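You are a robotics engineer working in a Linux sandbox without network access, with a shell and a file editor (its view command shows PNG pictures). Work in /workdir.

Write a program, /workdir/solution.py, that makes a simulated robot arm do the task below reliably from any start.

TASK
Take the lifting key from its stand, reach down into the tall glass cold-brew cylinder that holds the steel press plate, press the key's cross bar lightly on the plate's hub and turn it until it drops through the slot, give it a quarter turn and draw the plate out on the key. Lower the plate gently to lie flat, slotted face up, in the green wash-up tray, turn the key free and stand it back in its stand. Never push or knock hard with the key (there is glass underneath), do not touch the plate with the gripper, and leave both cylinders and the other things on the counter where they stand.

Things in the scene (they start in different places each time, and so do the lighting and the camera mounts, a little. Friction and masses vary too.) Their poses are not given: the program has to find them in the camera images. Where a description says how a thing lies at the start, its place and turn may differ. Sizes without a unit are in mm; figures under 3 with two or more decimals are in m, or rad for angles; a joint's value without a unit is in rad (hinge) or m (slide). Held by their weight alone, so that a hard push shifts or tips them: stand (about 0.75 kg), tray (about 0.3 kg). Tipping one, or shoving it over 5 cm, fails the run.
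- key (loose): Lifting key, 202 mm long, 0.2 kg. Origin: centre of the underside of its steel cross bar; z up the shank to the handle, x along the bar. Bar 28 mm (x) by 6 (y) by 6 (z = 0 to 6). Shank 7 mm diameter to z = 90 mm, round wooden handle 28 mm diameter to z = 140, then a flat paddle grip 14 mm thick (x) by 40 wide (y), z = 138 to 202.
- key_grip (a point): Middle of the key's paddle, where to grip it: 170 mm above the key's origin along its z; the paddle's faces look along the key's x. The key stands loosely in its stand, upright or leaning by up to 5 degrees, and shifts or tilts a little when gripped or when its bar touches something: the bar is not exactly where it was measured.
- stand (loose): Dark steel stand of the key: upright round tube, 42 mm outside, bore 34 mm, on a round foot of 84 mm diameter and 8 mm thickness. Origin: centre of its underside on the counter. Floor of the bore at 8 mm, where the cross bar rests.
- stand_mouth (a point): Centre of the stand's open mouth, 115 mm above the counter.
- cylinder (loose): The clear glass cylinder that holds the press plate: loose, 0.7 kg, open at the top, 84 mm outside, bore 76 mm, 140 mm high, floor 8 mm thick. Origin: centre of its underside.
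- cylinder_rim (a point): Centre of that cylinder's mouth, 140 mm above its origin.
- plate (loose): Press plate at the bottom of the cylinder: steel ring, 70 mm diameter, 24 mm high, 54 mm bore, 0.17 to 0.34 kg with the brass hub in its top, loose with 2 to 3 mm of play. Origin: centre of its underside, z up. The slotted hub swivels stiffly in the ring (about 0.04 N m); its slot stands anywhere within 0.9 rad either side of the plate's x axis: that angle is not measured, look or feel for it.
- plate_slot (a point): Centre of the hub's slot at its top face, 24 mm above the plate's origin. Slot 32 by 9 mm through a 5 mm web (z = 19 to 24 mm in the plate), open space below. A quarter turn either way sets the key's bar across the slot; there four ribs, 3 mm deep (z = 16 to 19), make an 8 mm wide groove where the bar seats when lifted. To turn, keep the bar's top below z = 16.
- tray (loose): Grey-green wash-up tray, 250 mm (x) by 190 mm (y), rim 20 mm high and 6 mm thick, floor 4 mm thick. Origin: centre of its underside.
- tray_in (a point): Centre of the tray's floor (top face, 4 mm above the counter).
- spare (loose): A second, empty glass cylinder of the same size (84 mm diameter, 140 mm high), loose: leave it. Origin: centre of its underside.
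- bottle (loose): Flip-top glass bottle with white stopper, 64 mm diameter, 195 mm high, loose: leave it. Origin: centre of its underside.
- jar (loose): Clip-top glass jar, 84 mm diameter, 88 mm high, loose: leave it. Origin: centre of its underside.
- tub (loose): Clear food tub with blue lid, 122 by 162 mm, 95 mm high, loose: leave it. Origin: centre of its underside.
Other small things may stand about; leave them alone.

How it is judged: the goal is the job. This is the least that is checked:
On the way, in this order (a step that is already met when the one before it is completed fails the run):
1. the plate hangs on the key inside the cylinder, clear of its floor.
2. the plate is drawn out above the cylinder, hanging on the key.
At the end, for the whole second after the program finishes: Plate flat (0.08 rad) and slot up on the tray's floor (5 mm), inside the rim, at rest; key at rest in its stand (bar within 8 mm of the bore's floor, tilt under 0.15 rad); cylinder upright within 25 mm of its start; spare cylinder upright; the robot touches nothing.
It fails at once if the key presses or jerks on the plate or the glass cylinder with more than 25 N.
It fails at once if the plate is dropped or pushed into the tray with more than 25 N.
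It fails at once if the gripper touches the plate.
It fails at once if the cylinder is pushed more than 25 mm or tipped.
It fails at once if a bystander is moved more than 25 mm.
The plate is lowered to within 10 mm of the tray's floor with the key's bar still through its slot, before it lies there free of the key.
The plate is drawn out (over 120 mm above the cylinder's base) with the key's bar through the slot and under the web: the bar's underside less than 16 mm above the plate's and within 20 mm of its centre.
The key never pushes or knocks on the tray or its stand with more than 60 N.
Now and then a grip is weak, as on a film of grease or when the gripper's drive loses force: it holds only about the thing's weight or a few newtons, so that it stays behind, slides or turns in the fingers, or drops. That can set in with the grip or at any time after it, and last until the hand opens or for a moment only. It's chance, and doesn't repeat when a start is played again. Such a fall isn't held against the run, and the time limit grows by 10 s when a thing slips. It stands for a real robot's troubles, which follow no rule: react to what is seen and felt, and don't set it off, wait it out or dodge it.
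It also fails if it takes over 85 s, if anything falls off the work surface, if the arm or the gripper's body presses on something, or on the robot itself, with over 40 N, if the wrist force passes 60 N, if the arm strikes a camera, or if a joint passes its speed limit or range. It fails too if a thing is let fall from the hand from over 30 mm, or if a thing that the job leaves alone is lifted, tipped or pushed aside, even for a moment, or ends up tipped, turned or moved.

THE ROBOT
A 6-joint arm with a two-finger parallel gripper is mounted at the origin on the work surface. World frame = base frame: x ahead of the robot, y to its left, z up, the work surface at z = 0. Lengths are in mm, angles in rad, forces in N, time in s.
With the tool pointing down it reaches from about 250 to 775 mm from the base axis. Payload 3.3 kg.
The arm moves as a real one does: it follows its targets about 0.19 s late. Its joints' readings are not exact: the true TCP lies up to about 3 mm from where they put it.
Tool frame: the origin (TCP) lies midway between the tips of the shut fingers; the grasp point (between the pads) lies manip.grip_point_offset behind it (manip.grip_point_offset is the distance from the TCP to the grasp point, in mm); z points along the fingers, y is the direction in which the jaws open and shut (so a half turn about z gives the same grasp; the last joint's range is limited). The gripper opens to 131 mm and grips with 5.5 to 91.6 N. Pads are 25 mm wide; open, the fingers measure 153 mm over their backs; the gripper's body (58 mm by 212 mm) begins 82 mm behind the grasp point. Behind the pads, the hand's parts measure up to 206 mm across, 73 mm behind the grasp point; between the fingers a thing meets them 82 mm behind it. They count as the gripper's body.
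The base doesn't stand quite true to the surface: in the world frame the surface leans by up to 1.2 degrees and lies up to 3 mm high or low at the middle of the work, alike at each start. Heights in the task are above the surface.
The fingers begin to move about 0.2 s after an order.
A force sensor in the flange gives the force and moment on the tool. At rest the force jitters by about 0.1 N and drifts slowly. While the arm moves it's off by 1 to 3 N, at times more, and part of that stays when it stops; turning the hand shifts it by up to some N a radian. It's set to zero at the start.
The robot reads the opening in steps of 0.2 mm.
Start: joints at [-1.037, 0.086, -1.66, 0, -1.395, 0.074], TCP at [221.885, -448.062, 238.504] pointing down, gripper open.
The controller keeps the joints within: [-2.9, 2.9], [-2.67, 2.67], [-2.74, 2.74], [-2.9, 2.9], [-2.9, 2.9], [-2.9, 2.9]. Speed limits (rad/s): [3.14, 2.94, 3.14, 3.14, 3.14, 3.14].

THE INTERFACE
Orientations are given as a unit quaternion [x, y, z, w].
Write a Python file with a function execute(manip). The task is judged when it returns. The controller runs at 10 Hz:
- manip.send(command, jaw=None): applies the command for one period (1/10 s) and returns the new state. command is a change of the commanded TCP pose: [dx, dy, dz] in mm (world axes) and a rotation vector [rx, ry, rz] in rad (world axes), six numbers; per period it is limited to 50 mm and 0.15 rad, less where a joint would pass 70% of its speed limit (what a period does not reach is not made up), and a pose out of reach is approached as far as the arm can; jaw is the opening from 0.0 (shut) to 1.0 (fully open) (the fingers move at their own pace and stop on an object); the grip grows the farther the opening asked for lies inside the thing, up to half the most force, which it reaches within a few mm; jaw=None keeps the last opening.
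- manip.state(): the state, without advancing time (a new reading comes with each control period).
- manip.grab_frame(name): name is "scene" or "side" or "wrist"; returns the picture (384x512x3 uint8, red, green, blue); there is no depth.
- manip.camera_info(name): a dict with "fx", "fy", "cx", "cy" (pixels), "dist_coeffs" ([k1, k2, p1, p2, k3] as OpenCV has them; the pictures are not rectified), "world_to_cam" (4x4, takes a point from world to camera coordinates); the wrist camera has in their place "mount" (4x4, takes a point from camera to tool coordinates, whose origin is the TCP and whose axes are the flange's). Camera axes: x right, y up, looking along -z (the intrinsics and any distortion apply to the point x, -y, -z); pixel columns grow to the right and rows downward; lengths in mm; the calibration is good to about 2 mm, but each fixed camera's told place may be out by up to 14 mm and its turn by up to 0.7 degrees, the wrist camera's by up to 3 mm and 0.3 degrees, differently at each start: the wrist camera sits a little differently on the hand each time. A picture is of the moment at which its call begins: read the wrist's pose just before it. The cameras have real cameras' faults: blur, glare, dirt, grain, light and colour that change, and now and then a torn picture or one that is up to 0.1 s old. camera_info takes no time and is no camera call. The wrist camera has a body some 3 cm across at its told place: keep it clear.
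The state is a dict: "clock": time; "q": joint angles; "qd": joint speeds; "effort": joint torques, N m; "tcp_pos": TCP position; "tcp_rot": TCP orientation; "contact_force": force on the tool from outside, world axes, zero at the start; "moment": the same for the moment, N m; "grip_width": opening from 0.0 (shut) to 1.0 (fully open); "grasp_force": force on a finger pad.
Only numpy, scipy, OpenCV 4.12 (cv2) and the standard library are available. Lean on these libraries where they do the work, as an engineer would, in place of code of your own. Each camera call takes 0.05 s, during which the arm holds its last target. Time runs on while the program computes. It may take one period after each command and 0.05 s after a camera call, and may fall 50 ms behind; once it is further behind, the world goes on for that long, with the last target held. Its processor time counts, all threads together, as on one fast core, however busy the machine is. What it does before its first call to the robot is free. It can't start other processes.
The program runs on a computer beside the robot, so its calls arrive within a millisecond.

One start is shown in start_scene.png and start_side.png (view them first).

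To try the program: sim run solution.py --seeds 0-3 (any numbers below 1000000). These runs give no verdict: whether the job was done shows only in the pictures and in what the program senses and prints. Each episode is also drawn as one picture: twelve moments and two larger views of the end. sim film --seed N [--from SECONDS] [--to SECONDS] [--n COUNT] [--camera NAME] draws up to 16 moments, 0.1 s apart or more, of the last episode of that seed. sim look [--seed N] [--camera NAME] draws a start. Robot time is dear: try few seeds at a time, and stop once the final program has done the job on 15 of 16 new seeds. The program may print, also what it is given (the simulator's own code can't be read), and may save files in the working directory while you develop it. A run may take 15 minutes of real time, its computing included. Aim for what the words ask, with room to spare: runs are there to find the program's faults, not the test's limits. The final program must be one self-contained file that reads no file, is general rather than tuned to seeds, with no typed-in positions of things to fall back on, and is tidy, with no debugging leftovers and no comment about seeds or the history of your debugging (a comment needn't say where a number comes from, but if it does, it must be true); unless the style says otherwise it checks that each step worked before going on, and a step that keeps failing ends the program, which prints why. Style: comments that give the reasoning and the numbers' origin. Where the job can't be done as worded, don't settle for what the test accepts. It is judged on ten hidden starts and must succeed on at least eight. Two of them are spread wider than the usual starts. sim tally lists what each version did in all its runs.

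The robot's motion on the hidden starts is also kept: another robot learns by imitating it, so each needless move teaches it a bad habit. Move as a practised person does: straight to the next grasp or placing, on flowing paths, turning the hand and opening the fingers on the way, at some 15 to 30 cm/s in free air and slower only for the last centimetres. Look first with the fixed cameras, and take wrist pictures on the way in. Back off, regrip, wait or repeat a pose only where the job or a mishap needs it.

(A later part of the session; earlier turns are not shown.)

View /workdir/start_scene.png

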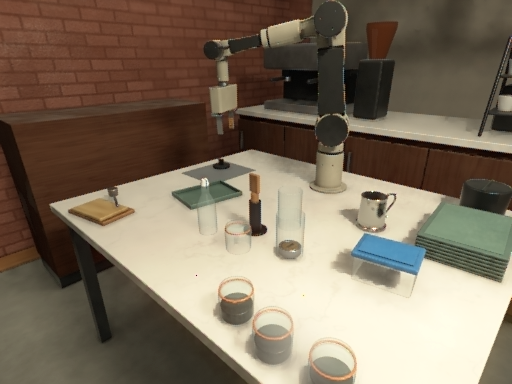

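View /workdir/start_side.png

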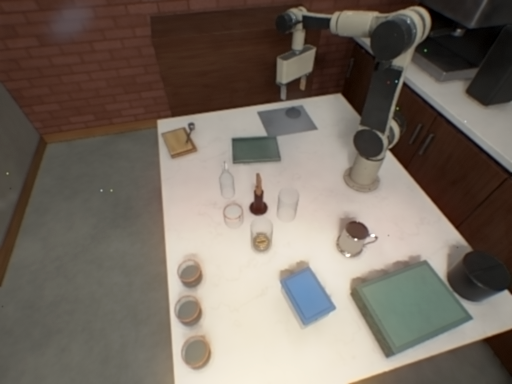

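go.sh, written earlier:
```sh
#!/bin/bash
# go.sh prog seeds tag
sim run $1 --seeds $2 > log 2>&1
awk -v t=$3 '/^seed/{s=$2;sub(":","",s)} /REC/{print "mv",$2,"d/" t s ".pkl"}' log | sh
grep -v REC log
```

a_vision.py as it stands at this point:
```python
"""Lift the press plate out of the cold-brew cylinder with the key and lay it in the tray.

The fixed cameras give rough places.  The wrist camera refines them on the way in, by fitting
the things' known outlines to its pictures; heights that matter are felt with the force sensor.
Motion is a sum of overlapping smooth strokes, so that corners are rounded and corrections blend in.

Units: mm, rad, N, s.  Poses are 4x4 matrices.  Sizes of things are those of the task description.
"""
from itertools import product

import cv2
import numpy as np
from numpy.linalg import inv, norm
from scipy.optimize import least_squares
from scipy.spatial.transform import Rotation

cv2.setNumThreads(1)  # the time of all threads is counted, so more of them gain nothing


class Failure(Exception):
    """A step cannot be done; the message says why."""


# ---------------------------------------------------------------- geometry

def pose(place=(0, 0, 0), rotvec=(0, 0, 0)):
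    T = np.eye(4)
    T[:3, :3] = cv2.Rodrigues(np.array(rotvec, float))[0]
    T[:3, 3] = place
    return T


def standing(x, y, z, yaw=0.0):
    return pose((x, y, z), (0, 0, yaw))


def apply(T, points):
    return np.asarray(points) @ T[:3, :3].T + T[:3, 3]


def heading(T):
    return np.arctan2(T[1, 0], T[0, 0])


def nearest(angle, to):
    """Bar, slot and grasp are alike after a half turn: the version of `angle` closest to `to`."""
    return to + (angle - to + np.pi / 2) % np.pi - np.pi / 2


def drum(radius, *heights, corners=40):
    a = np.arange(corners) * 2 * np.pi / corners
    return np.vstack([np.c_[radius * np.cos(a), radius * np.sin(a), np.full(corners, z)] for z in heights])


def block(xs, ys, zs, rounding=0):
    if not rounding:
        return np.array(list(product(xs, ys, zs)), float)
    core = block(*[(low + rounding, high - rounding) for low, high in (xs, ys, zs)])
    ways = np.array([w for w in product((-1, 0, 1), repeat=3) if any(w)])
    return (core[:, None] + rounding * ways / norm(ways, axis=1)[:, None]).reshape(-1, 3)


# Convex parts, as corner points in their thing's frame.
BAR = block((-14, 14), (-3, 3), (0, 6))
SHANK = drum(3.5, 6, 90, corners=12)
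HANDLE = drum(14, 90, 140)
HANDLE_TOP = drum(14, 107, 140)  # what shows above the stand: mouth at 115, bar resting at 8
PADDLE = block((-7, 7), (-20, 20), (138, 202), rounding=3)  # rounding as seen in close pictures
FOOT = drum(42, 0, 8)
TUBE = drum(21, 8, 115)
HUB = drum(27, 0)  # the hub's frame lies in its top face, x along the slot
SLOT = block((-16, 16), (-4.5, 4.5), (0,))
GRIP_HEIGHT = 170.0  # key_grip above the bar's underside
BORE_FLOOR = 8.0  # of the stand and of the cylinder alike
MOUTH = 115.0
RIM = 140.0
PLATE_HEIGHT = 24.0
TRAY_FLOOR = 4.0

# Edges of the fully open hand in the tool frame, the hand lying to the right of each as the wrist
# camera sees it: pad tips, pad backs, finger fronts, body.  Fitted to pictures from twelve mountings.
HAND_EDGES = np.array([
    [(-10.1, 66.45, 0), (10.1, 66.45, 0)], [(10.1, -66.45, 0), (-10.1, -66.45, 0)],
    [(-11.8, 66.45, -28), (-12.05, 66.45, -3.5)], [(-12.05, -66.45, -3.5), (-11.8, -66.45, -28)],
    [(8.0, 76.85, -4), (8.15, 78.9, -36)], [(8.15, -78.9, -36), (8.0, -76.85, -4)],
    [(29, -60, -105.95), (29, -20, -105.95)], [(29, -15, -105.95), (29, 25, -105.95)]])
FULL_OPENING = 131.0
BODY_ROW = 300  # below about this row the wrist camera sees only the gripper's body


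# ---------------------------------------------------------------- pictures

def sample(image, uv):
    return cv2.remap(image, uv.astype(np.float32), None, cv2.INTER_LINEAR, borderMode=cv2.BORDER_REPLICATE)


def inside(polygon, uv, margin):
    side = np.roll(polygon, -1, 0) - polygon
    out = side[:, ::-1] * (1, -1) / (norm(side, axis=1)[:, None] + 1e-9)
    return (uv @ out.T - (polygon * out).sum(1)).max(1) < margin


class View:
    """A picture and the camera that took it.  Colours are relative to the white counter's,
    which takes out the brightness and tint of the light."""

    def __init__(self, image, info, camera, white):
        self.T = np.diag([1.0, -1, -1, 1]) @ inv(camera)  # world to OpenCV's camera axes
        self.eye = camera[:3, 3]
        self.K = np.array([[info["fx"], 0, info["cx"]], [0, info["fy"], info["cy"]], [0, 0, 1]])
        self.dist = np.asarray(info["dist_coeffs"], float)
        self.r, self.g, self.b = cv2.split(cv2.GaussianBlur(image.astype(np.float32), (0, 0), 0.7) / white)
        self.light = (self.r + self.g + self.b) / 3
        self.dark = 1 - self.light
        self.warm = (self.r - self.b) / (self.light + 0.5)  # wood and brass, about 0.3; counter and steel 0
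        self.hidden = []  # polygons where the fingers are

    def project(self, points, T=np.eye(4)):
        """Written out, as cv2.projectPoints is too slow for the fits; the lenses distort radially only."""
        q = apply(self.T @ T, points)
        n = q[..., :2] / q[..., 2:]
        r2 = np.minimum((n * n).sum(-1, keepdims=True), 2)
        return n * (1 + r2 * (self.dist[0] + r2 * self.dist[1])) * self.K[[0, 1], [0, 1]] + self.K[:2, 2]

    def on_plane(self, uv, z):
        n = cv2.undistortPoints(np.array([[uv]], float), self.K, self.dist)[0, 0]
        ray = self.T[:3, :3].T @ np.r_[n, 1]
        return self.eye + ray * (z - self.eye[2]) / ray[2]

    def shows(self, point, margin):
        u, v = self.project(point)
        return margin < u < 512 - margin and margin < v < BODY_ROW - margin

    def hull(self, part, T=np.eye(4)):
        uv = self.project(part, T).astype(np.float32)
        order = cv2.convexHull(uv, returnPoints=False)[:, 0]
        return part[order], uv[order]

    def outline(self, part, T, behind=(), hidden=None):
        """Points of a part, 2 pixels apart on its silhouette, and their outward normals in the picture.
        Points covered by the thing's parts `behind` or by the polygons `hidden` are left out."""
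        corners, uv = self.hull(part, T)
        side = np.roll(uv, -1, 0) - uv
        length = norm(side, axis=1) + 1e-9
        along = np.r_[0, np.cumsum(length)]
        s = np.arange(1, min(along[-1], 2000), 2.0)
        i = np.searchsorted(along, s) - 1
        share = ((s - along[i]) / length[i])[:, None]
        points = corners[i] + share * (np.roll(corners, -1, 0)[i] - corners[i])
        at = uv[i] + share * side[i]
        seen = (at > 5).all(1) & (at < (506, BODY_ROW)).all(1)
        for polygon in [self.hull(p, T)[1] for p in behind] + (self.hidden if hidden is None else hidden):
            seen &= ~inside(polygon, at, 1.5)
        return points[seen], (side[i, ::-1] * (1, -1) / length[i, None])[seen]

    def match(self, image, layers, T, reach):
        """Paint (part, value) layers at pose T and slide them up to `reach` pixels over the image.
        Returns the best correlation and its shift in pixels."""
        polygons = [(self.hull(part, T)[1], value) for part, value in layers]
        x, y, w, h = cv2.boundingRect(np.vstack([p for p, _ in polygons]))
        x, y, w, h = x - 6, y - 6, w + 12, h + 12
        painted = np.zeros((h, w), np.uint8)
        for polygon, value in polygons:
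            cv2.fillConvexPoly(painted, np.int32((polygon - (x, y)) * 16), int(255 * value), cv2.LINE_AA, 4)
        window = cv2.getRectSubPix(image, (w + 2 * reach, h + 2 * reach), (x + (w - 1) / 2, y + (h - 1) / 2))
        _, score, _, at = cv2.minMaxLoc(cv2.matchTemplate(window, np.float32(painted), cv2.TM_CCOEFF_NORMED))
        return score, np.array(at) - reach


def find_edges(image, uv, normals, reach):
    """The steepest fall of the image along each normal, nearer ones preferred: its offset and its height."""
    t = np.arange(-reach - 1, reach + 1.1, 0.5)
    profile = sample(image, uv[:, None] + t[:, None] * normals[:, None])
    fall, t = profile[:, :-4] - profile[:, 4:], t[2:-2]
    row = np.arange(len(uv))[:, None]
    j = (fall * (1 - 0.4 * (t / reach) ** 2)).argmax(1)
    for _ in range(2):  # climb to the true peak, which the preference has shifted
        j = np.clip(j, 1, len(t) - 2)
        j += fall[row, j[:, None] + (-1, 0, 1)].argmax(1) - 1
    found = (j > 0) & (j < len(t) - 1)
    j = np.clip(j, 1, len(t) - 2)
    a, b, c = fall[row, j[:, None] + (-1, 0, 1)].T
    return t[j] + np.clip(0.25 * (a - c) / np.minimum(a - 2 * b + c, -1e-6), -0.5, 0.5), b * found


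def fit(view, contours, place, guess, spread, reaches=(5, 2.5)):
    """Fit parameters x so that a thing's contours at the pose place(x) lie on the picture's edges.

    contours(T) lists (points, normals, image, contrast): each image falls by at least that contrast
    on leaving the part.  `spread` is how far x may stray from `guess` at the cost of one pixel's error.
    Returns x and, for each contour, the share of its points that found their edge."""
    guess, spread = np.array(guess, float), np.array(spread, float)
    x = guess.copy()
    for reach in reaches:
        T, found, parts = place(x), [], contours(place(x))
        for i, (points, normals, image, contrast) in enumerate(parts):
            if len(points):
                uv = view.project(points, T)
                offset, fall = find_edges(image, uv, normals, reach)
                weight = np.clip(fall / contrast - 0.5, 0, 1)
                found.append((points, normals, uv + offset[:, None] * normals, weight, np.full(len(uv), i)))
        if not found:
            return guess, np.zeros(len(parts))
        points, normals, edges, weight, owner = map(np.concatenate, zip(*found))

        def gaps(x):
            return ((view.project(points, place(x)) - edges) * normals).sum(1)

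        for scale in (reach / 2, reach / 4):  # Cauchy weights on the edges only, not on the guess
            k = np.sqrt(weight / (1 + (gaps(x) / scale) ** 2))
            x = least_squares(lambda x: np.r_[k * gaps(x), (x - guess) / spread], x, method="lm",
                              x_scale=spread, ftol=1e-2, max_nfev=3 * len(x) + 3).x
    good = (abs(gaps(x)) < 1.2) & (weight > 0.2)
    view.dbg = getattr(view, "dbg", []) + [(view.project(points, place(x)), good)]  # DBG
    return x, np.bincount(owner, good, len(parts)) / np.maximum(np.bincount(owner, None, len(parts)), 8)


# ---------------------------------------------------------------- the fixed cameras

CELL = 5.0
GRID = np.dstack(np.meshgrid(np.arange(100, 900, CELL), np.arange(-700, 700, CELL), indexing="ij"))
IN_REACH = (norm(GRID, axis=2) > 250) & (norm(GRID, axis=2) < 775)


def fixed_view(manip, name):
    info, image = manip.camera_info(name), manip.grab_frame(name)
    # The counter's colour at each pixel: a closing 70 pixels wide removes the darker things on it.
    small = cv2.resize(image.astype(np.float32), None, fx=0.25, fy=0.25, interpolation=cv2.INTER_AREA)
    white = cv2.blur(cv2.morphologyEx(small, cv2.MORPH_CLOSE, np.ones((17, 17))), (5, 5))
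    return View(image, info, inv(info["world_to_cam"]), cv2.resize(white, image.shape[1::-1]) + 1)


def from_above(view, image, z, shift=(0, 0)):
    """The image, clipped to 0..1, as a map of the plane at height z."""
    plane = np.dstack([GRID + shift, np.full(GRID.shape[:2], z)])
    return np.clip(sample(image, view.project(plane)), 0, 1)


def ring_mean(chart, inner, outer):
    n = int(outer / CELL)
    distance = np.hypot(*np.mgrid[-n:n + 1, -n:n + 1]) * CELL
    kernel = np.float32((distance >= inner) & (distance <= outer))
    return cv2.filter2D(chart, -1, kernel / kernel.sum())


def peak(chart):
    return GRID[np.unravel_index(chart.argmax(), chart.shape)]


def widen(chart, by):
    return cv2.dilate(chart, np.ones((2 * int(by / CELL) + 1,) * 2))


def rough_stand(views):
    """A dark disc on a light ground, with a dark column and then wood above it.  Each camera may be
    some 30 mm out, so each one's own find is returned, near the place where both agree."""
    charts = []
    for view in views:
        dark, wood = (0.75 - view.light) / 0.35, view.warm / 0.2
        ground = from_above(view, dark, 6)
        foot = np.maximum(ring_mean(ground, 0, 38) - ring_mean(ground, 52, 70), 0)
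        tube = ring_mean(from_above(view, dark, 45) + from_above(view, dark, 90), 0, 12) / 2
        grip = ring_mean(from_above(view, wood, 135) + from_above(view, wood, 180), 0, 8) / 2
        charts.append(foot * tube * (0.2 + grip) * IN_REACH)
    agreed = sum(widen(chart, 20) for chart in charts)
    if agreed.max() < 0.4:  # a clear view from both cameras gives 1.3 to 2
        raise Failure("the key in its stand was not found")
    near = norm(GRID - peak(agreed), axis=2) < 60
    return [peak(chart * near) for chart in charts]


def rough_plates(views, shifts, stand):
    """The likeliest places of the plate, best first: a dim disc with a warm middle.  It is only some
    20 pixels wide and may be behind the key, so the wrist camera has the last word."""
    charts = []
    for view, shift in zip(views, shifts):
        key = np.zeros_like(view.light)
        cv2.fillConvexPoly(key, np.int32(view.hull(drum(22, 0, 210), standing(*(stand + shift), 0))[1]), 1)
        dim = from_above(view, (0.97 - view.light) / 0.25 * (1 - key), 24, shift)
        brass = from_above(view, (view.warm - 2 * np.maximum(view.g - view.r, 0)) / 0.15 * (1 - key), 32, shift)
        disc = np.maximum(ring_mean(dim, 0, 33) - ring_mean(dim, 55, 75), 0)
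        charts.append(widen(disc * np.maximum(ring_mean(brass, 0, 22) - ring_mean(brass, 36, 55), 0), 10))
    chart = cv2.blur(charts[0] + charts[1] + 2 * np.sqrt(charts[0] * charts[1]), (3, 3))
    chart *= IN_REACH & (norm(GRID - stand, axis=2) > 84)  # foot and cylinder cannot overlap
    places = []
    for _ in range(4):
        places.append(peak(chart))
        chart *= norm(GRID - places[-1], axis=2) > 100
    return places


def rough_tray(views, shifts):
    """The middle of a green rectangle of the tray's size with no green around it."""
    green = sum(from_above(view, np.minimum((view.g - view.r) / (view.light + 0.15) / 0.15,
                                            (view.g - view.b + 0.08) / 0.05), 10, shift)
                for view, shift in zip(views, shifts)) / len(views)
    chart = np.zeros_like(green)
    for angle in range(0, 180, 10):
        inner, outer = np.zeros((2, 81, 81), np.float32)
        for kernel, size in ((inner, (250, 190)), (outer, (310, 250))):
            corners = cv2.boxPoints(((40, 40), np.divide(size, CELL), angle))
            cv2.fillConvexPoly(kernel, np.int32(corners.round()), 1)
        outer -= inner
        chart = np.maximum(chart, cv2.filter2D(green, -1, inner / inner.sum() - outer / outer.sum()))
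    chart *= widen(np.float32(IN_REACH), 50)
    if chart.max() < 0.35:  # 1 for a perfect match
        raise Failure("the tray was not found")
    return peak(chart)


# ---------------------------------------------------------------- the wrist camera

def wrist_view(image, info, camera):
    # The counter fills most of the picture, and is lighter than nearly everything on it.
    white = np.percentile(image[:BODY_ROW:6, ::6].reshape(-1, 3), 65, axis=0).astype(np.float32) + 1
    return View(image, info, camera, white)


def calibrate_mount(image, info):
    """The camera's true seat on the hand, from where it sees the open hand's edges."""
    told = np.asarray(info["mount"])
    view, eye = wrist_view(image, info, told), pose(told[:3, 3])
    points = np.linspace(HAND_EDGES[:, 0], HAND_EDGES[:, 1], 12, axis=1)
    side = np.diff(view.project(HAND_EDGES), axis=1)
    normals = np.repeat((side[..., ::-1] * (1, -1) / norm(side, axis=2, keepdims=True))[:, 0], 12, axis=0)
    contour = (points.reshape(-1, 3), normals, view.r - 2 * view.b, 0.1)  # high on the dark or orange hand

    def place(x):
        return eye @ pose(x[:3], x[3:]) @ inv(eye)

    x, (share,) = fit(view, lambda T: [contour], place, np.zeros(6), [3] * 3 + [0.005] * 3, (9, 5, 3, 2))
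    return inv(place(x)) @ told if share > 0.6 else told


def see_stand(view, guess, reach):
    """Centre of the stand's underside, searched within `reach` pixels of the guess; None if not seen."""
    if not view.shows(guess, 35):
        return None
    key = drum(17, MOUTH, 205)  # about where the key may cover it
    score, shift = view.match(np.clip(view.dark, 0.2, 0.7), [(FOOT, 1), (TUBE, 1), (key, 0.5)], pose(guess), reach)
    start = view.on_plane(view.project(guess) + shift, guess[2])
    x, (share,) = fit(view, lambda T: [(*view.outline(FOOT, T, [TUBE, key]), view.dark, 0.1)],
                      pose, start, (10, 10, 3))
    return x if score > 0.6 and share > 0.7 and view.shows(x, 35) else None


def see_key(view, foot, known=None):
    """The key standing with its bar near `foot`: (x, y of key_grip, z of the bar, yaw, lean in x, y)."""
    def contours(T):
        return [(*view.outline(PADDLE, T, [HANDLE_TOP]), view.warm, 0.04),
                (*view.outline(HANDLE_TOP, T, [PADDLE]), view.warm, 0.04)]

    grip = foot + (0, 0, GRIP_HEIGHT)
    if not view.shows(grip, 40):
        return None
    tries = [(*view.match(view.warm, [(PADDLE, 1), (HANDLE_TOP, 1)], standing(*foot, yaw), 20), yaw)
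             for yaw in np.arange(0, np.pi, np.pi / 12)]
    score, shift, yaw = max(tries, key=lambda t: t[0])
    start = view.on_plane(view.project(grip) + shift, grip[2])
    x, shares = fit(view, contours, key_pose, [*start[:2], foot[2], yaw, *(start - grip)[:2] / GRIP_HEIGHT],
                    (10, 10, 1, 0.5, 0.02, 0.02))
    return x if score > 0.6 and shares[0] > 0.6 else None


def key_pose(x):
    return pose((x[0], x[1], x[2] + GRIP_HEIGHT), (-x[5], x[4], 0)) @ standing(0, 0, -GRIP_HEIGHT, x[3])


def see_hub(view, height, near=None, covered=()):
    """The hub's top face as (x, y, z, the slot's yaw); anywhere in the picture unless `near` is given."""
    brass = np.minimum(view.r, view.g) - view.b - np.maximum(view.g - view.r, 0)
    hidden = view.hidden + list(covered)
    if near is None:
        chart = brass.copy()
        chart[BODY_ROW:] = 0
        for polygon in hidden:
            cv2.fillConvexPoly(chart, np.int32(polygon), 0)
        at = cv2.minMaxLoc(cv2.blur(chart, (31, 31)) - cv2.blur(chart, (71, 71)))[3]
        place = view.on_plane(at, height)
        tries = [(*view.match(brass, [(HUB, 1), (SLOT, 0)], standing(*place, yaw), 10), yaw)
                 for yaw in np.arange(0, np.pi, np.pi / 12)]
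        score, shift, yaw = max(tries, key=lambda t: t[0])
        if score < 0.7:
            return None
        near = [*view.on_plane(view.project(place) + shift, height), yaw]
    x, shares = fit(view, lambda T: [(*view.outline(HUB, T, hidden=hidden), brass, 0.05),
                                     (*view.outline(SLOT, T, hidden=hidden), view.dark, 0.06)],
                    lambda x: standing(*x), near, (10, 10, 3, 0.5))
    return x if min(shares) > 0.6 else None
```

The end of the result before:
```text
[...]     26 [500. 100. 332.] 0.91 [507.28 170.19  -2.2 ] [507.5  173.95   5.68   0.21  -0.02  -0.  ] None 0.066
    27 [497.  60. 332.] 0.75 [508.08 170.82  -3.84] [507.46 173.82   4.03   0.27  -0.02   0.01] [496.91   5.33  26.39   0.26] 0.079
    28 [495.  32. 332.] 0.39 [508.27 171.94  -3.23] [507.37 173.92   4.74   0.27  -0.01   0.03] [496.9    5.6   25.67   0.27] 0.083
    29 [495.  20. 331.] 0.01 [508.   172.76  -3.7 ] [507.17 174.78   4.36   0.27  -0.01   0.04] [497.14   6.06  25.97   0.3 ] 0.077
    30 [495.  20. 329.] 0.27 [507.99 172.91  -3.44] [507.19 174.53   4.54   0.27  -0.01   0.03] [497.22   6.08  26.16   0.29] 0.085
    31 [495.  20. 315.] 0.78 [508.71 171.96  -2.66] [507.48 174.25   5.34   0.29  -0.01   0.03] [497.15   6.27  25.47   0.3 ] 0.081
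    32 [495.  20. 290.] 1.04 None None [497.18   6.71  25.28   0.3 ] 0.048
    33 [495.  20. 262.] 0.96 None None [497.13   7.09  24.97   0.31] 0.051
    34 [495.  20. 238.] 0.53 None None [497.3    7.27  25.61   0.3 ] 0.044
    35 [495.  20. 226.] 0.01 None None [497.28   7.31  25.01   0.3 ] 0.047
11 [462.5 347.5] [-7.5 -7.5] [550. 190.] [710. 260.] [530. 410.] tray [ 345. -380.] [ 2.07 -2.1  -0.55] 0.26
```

```bash
cd /workdir; cat > dbg.py <<'E'
import numpy as np,cv2
from scipy.spatial.transform import Rotation
np.set_printoptions(precision=2,suppress=True,linewidth=180)
def tcp(st):
    T=np.eye(4);T[:3,3]=st['tcp_pos']; T[:3,:3]=Rotation.from_quat(st['tcp_rot']).as_matrix(); return T
def draw(img,v,c,h=(45,65),z=4):
    c=np.round(c).astype(int); h=np.array(h); im=cv2.getRectSubPix(img[...,::-1].copy(),tuple(2*h+1),tuple(map(float,c)))
    im=cv2.resize(im,None,fx=z,fy=z,interpolation=cv2.INTER_CUBIC)
    im=np.clip(im*(215/np.percentile(img[:300],70)),0,255).astype(np.uint8)
    for P,G in getattr(v,'dbg',[]):
      for p,g in zip(P,G):
        cv2.circle(im,tuple(((p-c+h+.5)*z).astype(int)),1,(0,255,0) if g else (0,0,255),-1)
    return im
def sheet(ims,n,f='pics/a.png'):
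    ims=list(ims)+[np.zeros_like(ims[0])]*(-len(ims)%n)
    cv2.imwrite(f,np.vstack([np.hstack(ims[k:k+n]) for k in range(0,len(ims),n)]))
E
cat > t4.py <<'E'
from a_vision import *
from dbg import *
import pickle
ims=[]
for i,st in {0:(607,128),2:(423,-92),4:(667,89),5:(457,222),8:(525,288),10:(505,171)}.items():
    d=pickle.load(open(f'd/s{i}.pkl','rb'));mt=calibrate_mount(d['wrist'][1],d['wrist_i'])
    r=pickle.load(open(f'd/f{i}.pkl','rb'))
    for k in (16,22,28):
        n,s,im=r['frames'][2+k]; v=wrist_view(im,d['wrist_i'],tcp(s)@mt)
        S=see_stand(v,np.r_[st,0],30)
        if S is None: continue
        K=see_key(v,S+(0,0,8)); ims.append(draw(im,v,v.project(S+(0,0,110))))
sheet(ims,5)
E
python3 t4.py
```

View /workdir/pics/a.png

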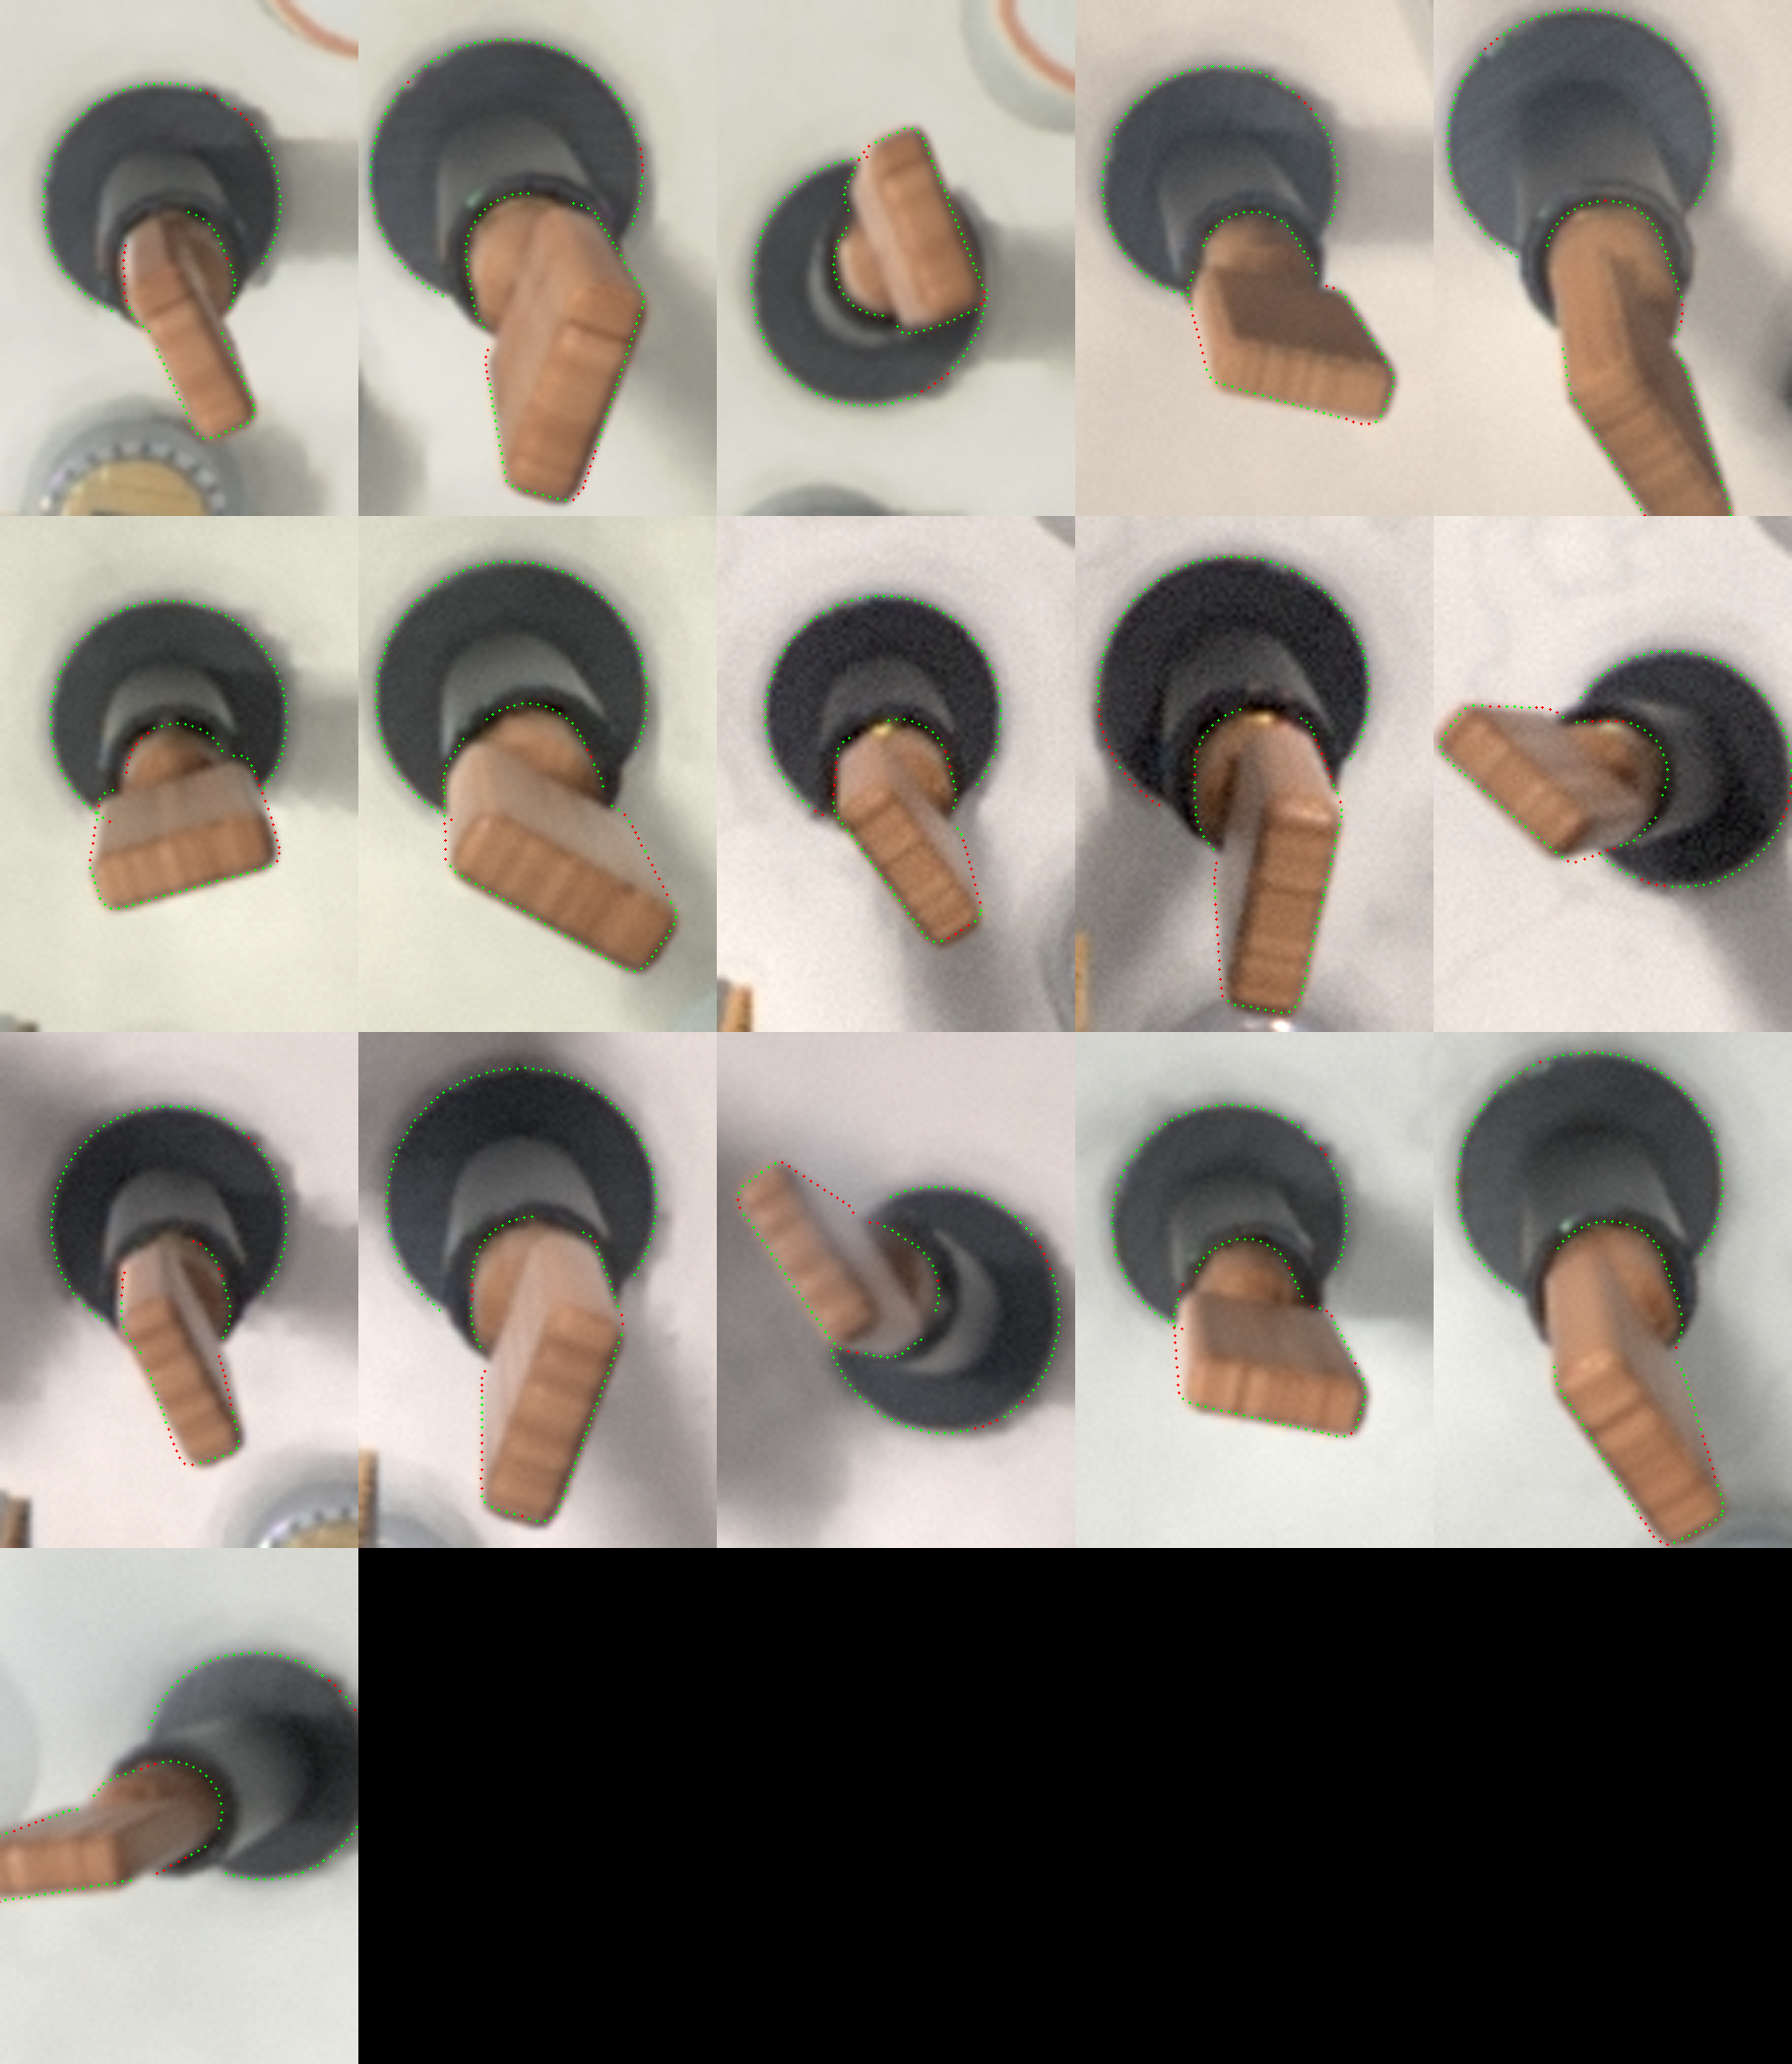

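```bash
cd /workdir; cat > t5.py <<'E'
from dbg import *
import pickle
from scipy.optimize import least_squares
S=[s for i in (0,2,4,8) for s in pickle.load(open(f'd/f{i}.pkl','rb'))['states']]
q=np.array([s['q'] for s in S]);P=np.array([s['tcp_pos'] for s in S]); r=np.hypot(P[:,0],P[:,1])
a=q[:,1];b=a-q[:,2];c=b-q[:,4]
A=np.c_[np.ones(len(a)),np.sin(a),np.cos(a),np.sin(b),np.cos(b)]
for y in (r,P[:,2]):
    x=np.linalg.lstsq(A,y)[0]; print(x,np.std(A@x-y))
print(c.mean(),c.std())
E
python3 t5.py
python3 - <<'E'
s=open('/workdir/a_vision.py').read()
s=s.replace("""        self.hidden = []""","""        # Sheen pales the wood's side faces, but they stay darker than the counter.
        self.wood = self.warm + 0.6 * np.clip(self.dark, 0, 0.4)
        self.hidden = []""")
s=s.replace("[HANDLE_TOP]), view.warm, 0.04","[HANDLE_TOP]), view.wood, 0.05").replace("[PADDLE]), view.warm, 0.04","[PADDLE]), view.wood, 0.05")
open('/workdir/a_vision.py','w').write(s)
E
cat > b_arm.py <<'E'


# ---------------------------------------------------------------- the arm

X, Y, Z, YAW, PITCH, ROLL = range(6)  # a hand pose as six numbers; pitch = roll = 0 points straight down
PERIOD = 0.1
LAG = 0.19  # the arm follows its targets this late
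CRUISE = 270.0  # top speed in free air, mm/s
SPIN = 0.95  # top turning speed, rad/s: 0.15 rad a command, in periods stretched to 0.15 s by a picture
RAMP = 0.5  # time to gather or lose speed


def hand_matrix(six):
    T = pose(six[:3])
    T[:3, :3] = Rotation.from_euler("ZYX", six[3:] + (0, 0, np.pi)).as_matrix()
    return T


def hand_six(T, yaw_near):
    yaw, pitch, roll = Rotation.from_matrix(T[:3, :3] @ np.diag([1, -1, -1])).as_euler("ZYX")
    return np.r_[T[:3, 3], yaw_near + (yaw - yaw_near + np.pi) % (2 * np.pi) - np.pi, pitch, roll]


def progress(t, duration):
    """Share of a stroke done after time t: speed rises as a half cosine, holds, and falls likewise."""
    ramp = min(RAMP, duration / 2)

    def covered(t):
        rising = min(t, ramp)
        return (rising - ramp / np.pi * np.sin(np.pi * rising / ramp)) / 2 + t - rising

    t = min(max(t, 0), duration)
    return covered(t) / (duration - ramp) if t < duration / 2 else 1 - covered(duration - t) / (duration - ramp)


class Arm:
    """Plays a sum of strokes.  `goal` is where they all lead, `sent` the target last given to the arm."""

    def __init__(self, manip):
        self.manip = manip
        self.read(manip.state())
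        self.sent = hand_six(self.tcp, 0.0)
        self.goal = self.sent.copy()
        self.strokes = []  # (start time, duration, change)
        self.time = 0.0
        self.jaw = 1.0
        self.last_clock = None

    def read(self, state):
        self.state = state
        self.tcp = pose(state["tcp_pos"])
        self.tcp[:3, :3] = Rotation.from_quat(state["tcp_rot"]).as_matrix()
        self.force = np.asarray(state["contact_force"])
        self.opening = state["grip_width"] * FULL_OPENING

    def move(self, goal, axes=range(6), speed=CRUISE, duration=None, delay=0.0):
        """Add a stroke that brings the given axes to the goal; returns its duration."""
        change, axes = np.zeros(6), list(axes)
        change[axes] = np.asarray(goal)[axes] - self.goal[axes]
        if duration is None:
            cruising = max(norm(change[:3]) / speed, norm(change[3:]) / SPIN)
            duration = cruising + RAMP if cruising > RAMP else max(2 * np.sqrt(cruising * RAMP), 0.3)
        self.strokes.append((self.time + delay, duration, change))
        self.goal = self.goal + change
        return duration

    def shift(self, axis, by, **timing):
        return self.move(self.goal + by, [axis], **timing)

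    def left(self, axes=range(6)):
        """Time until the strokes along these axes end."""
        return max([start + duration - self.time for start, duration, change in self.strokes
                    if change[list(axes)].any()], default=0.0)

    def stop(self, axes=range(6), at=None):
        """Drop what remains of the strokes along these axes."""
        axes = list(axes)
        for _, _, change in self.strokes:
            change[axes] = 0
        self.goal[axes] = self.sent[axes] if at is None else at

    def step(self):
        """One control period.  Strokes run by the clock, so that pictures don't make the speed falter."""
        clock = self.manip.state()["clock"]
        self.time += PERIOD if self.last_clock is None else np.clip(clock - self.last_clock, PERIOD, 1.5 * PERIOD)
        self.last_clock = clock
        self.strokes = [s for s in self.strokes if s[0] + s[1] > self.time + 1e-6]
        target = self.goal - sum(change * (1 - progress(self.time - start, duration))
                                 for start, duration, change in self.strokes)
        change = target - self.sent
        change /= max(1, norm(change[:3]) / 49, norm(change[3:]) / 0.148)  # the controller drops any excess
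        turn = hand_matrix(self.sent + change)[:3, :3] @ hand_matrix(self.sent)[:3, :3].T
        self.sent = self.sent + change
        before = self.tcp
        self.read(self.manip.send(np.r_[change[:3], Rotation.from_matrix(turn).as_rotvec()], self.jaw))
        self.pace = norm(apply(self.tcp, (80, 0, 0)) - apply(before, (80, 0, 0))) / PERIOD
E
cat > c_exp.py <<'E'
def execute(manip):
    m=Rec(manip)
    try: run(m)
    finally: m.save()
def run(m):
    V=[fixed_view(m,c) for c in('scene','side')]; f=rough_stand(V); st=np.mean(f,0); sh=[a-st for a in f]
    I=m.camera_info('wrist'); mt=calibrate_mount(m.grab_frame('wrist'),I)
    pl=rough_plates(V,sh,st)[0]; A=Arm(m)
    def look():
        T=A.tcp; return wrist_view(m.grab_frame('wrist'),I,T@mt)
    def wait(n=4):
        while A.left()>0: A.step(); look()
        for i in range(n): A.step()
    A.jaw=50/131
    A.move(np.r_[st,290,np.arctan2(st[1],st[0]),0,0]); wait()
    for z in (240,215):
        v=look(); S=see_stand(v,np.r_[st,0],30); K=see_key(v,S+(0,0,8)); print(S,K)
        yaw=nearest(K[3]+np.pi/2,A.goal[3]); u=np.array([np.cos(yaw),np.sin(yaw)])
        xy=S[:2]+u*(u@(K[:2]-S[:2]))
        A.move(np.r_[xy,z,yaw,0,0]); wait()
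    A.move(np.r_[xy,S[2]+8+170-11.5,yaw,0,0],speed=100); wait(); look()
    m.notes.append(('close',A.state['clock'],S,K))
    A.jaw=0
    for i in range(10): A.step()
    look()
    m.notes.append(('lift',A.state['clock']))
    A.shift(Z,195); wait(); look()
    m.notes.append(('fly',A.state['clock']))
    A.move(np.r_[pl,0,0,0,0],[X,Y]); wait(); v=look()
    v.hidden=[np.float32([[230,190],[330,190],[400,384],[150,384]])]
    H=see_hub(v,32); print(H)
    # on the hub, across the slot
    yaw=nearest(H[3]+np.pi/2+.6,A.goal[3])
    m.notes.append(('down',A.state['clock'],H))
    A.move(np.r_[H[:2],0,yaw,0,0],[X,Y,YAW]); wait()
    A.move(np.r_[0,0,S[2]+32+158.5+10,0,0,0],[Z],speed=150); wait(); look()
    m.notes.append(('touch',A.state['clock']))
    f0=A.force[2]
    for i in range(40):
        A.goal[2]-=.6; A.step()
        if A.force[2]-f0>2: break
    for i in range(8): A.step()
    look()
    for i in range(12):
        if A.force[2]-f0>14: break
        A.goal[2]-=.2; A.step(); A.step()
    look()
    A.shift(Z,10); wait()
E
cat a_vision.py b_arm.py rec.py c_exp.py > p3.py; ./go.sh p3.py 0,4,5 g
```

```text
[ -5.78 390.17   0.13 479.6   -1.86] 0.8178844586205408
[-69.16  -0.   391.76  -0.15 472.21] 0.0017831686402889086
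3.1407856349496406 0.0024262593241753667
seed 0: ran (21.21 s, 0.06 s of it while the program computed)
  peaks (forces smoothed over 0.04 s; joint_speed as a share of its limit): {'wrist_N': 12.97, 'joint_speed': 0.26}
  printed:
    [607.9057874  128.77257827  -3.63793397] [ 6.06051587e+02  1.29609280e+02  4.28029464e+00  2.18729262e+00
     -6.75047331e-03  1.59536184e-02]
    [607.01136628 127.96501738  -3.90857534] [ 6.05965391e+02  1.30149994e+02  4.24076955e+00  2.29998349e+00
     -2.74217861e-02 -9.74408069e-03]
    [495.80244074 114.12131665  27.82158471   1.58851555]
seed 4: ran (26.45 s)
  peaks (forces smoothed over 0.04 s; joint_speed as a share of its limit): {'wrist_N': 3.5, 'joint_speed': 0.34}
  printed:
    [666.99209245  90.61874228  -3.8631565 ] [ 6.66578593e+02  9.35348453e+01  3.82823268e+00  4.20845265e-01
     -2.99312596e-02 -5.66780070e-04]
    [668.21402606  93.37873124  -4.08444006] [ 6.67430777e+02  9.42910127e+01  4.06378571e+00  4.42108394e-01
     -1.83300985e-02  3.13494600e-02]
    [503.23082845  75.83537325  27.40571306   2.05279958]
seed 5: ran (21.85 s)
  peaks (forces smoothed over 0.04 s; joint_speed as a share of its limit): {'wrist_N': 13.68, 'joint_speed': 0.32}
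  printed:
    [455.95752137 223.44340478  -5.1017993 ] [ 4.57111722e+02  2.24758032e+02  3.21738826e+00  2.62969189e+00
     -3.20594874e-02  1.82759332e-03]
    [456.41537819 221.99309307  -4.19944695] [ 4.56564481e+02  2.24351988e+02  3.89800567e+00  2.65558880e+00
     -4.33571046e-03 -1.25800939e-02]
    [ 4.24145697e+02  9.32758968e+01  2.81360270e+01 -5.45711534e-02]
seed 0 drawn, picture: /workdir/pics/film_22_0.png
seed 4 drawn, picture: /workdir/pics/film_22_4.png
seed 5 drawn, picture: /workdir/pics/film_22_5.png
3 run
```

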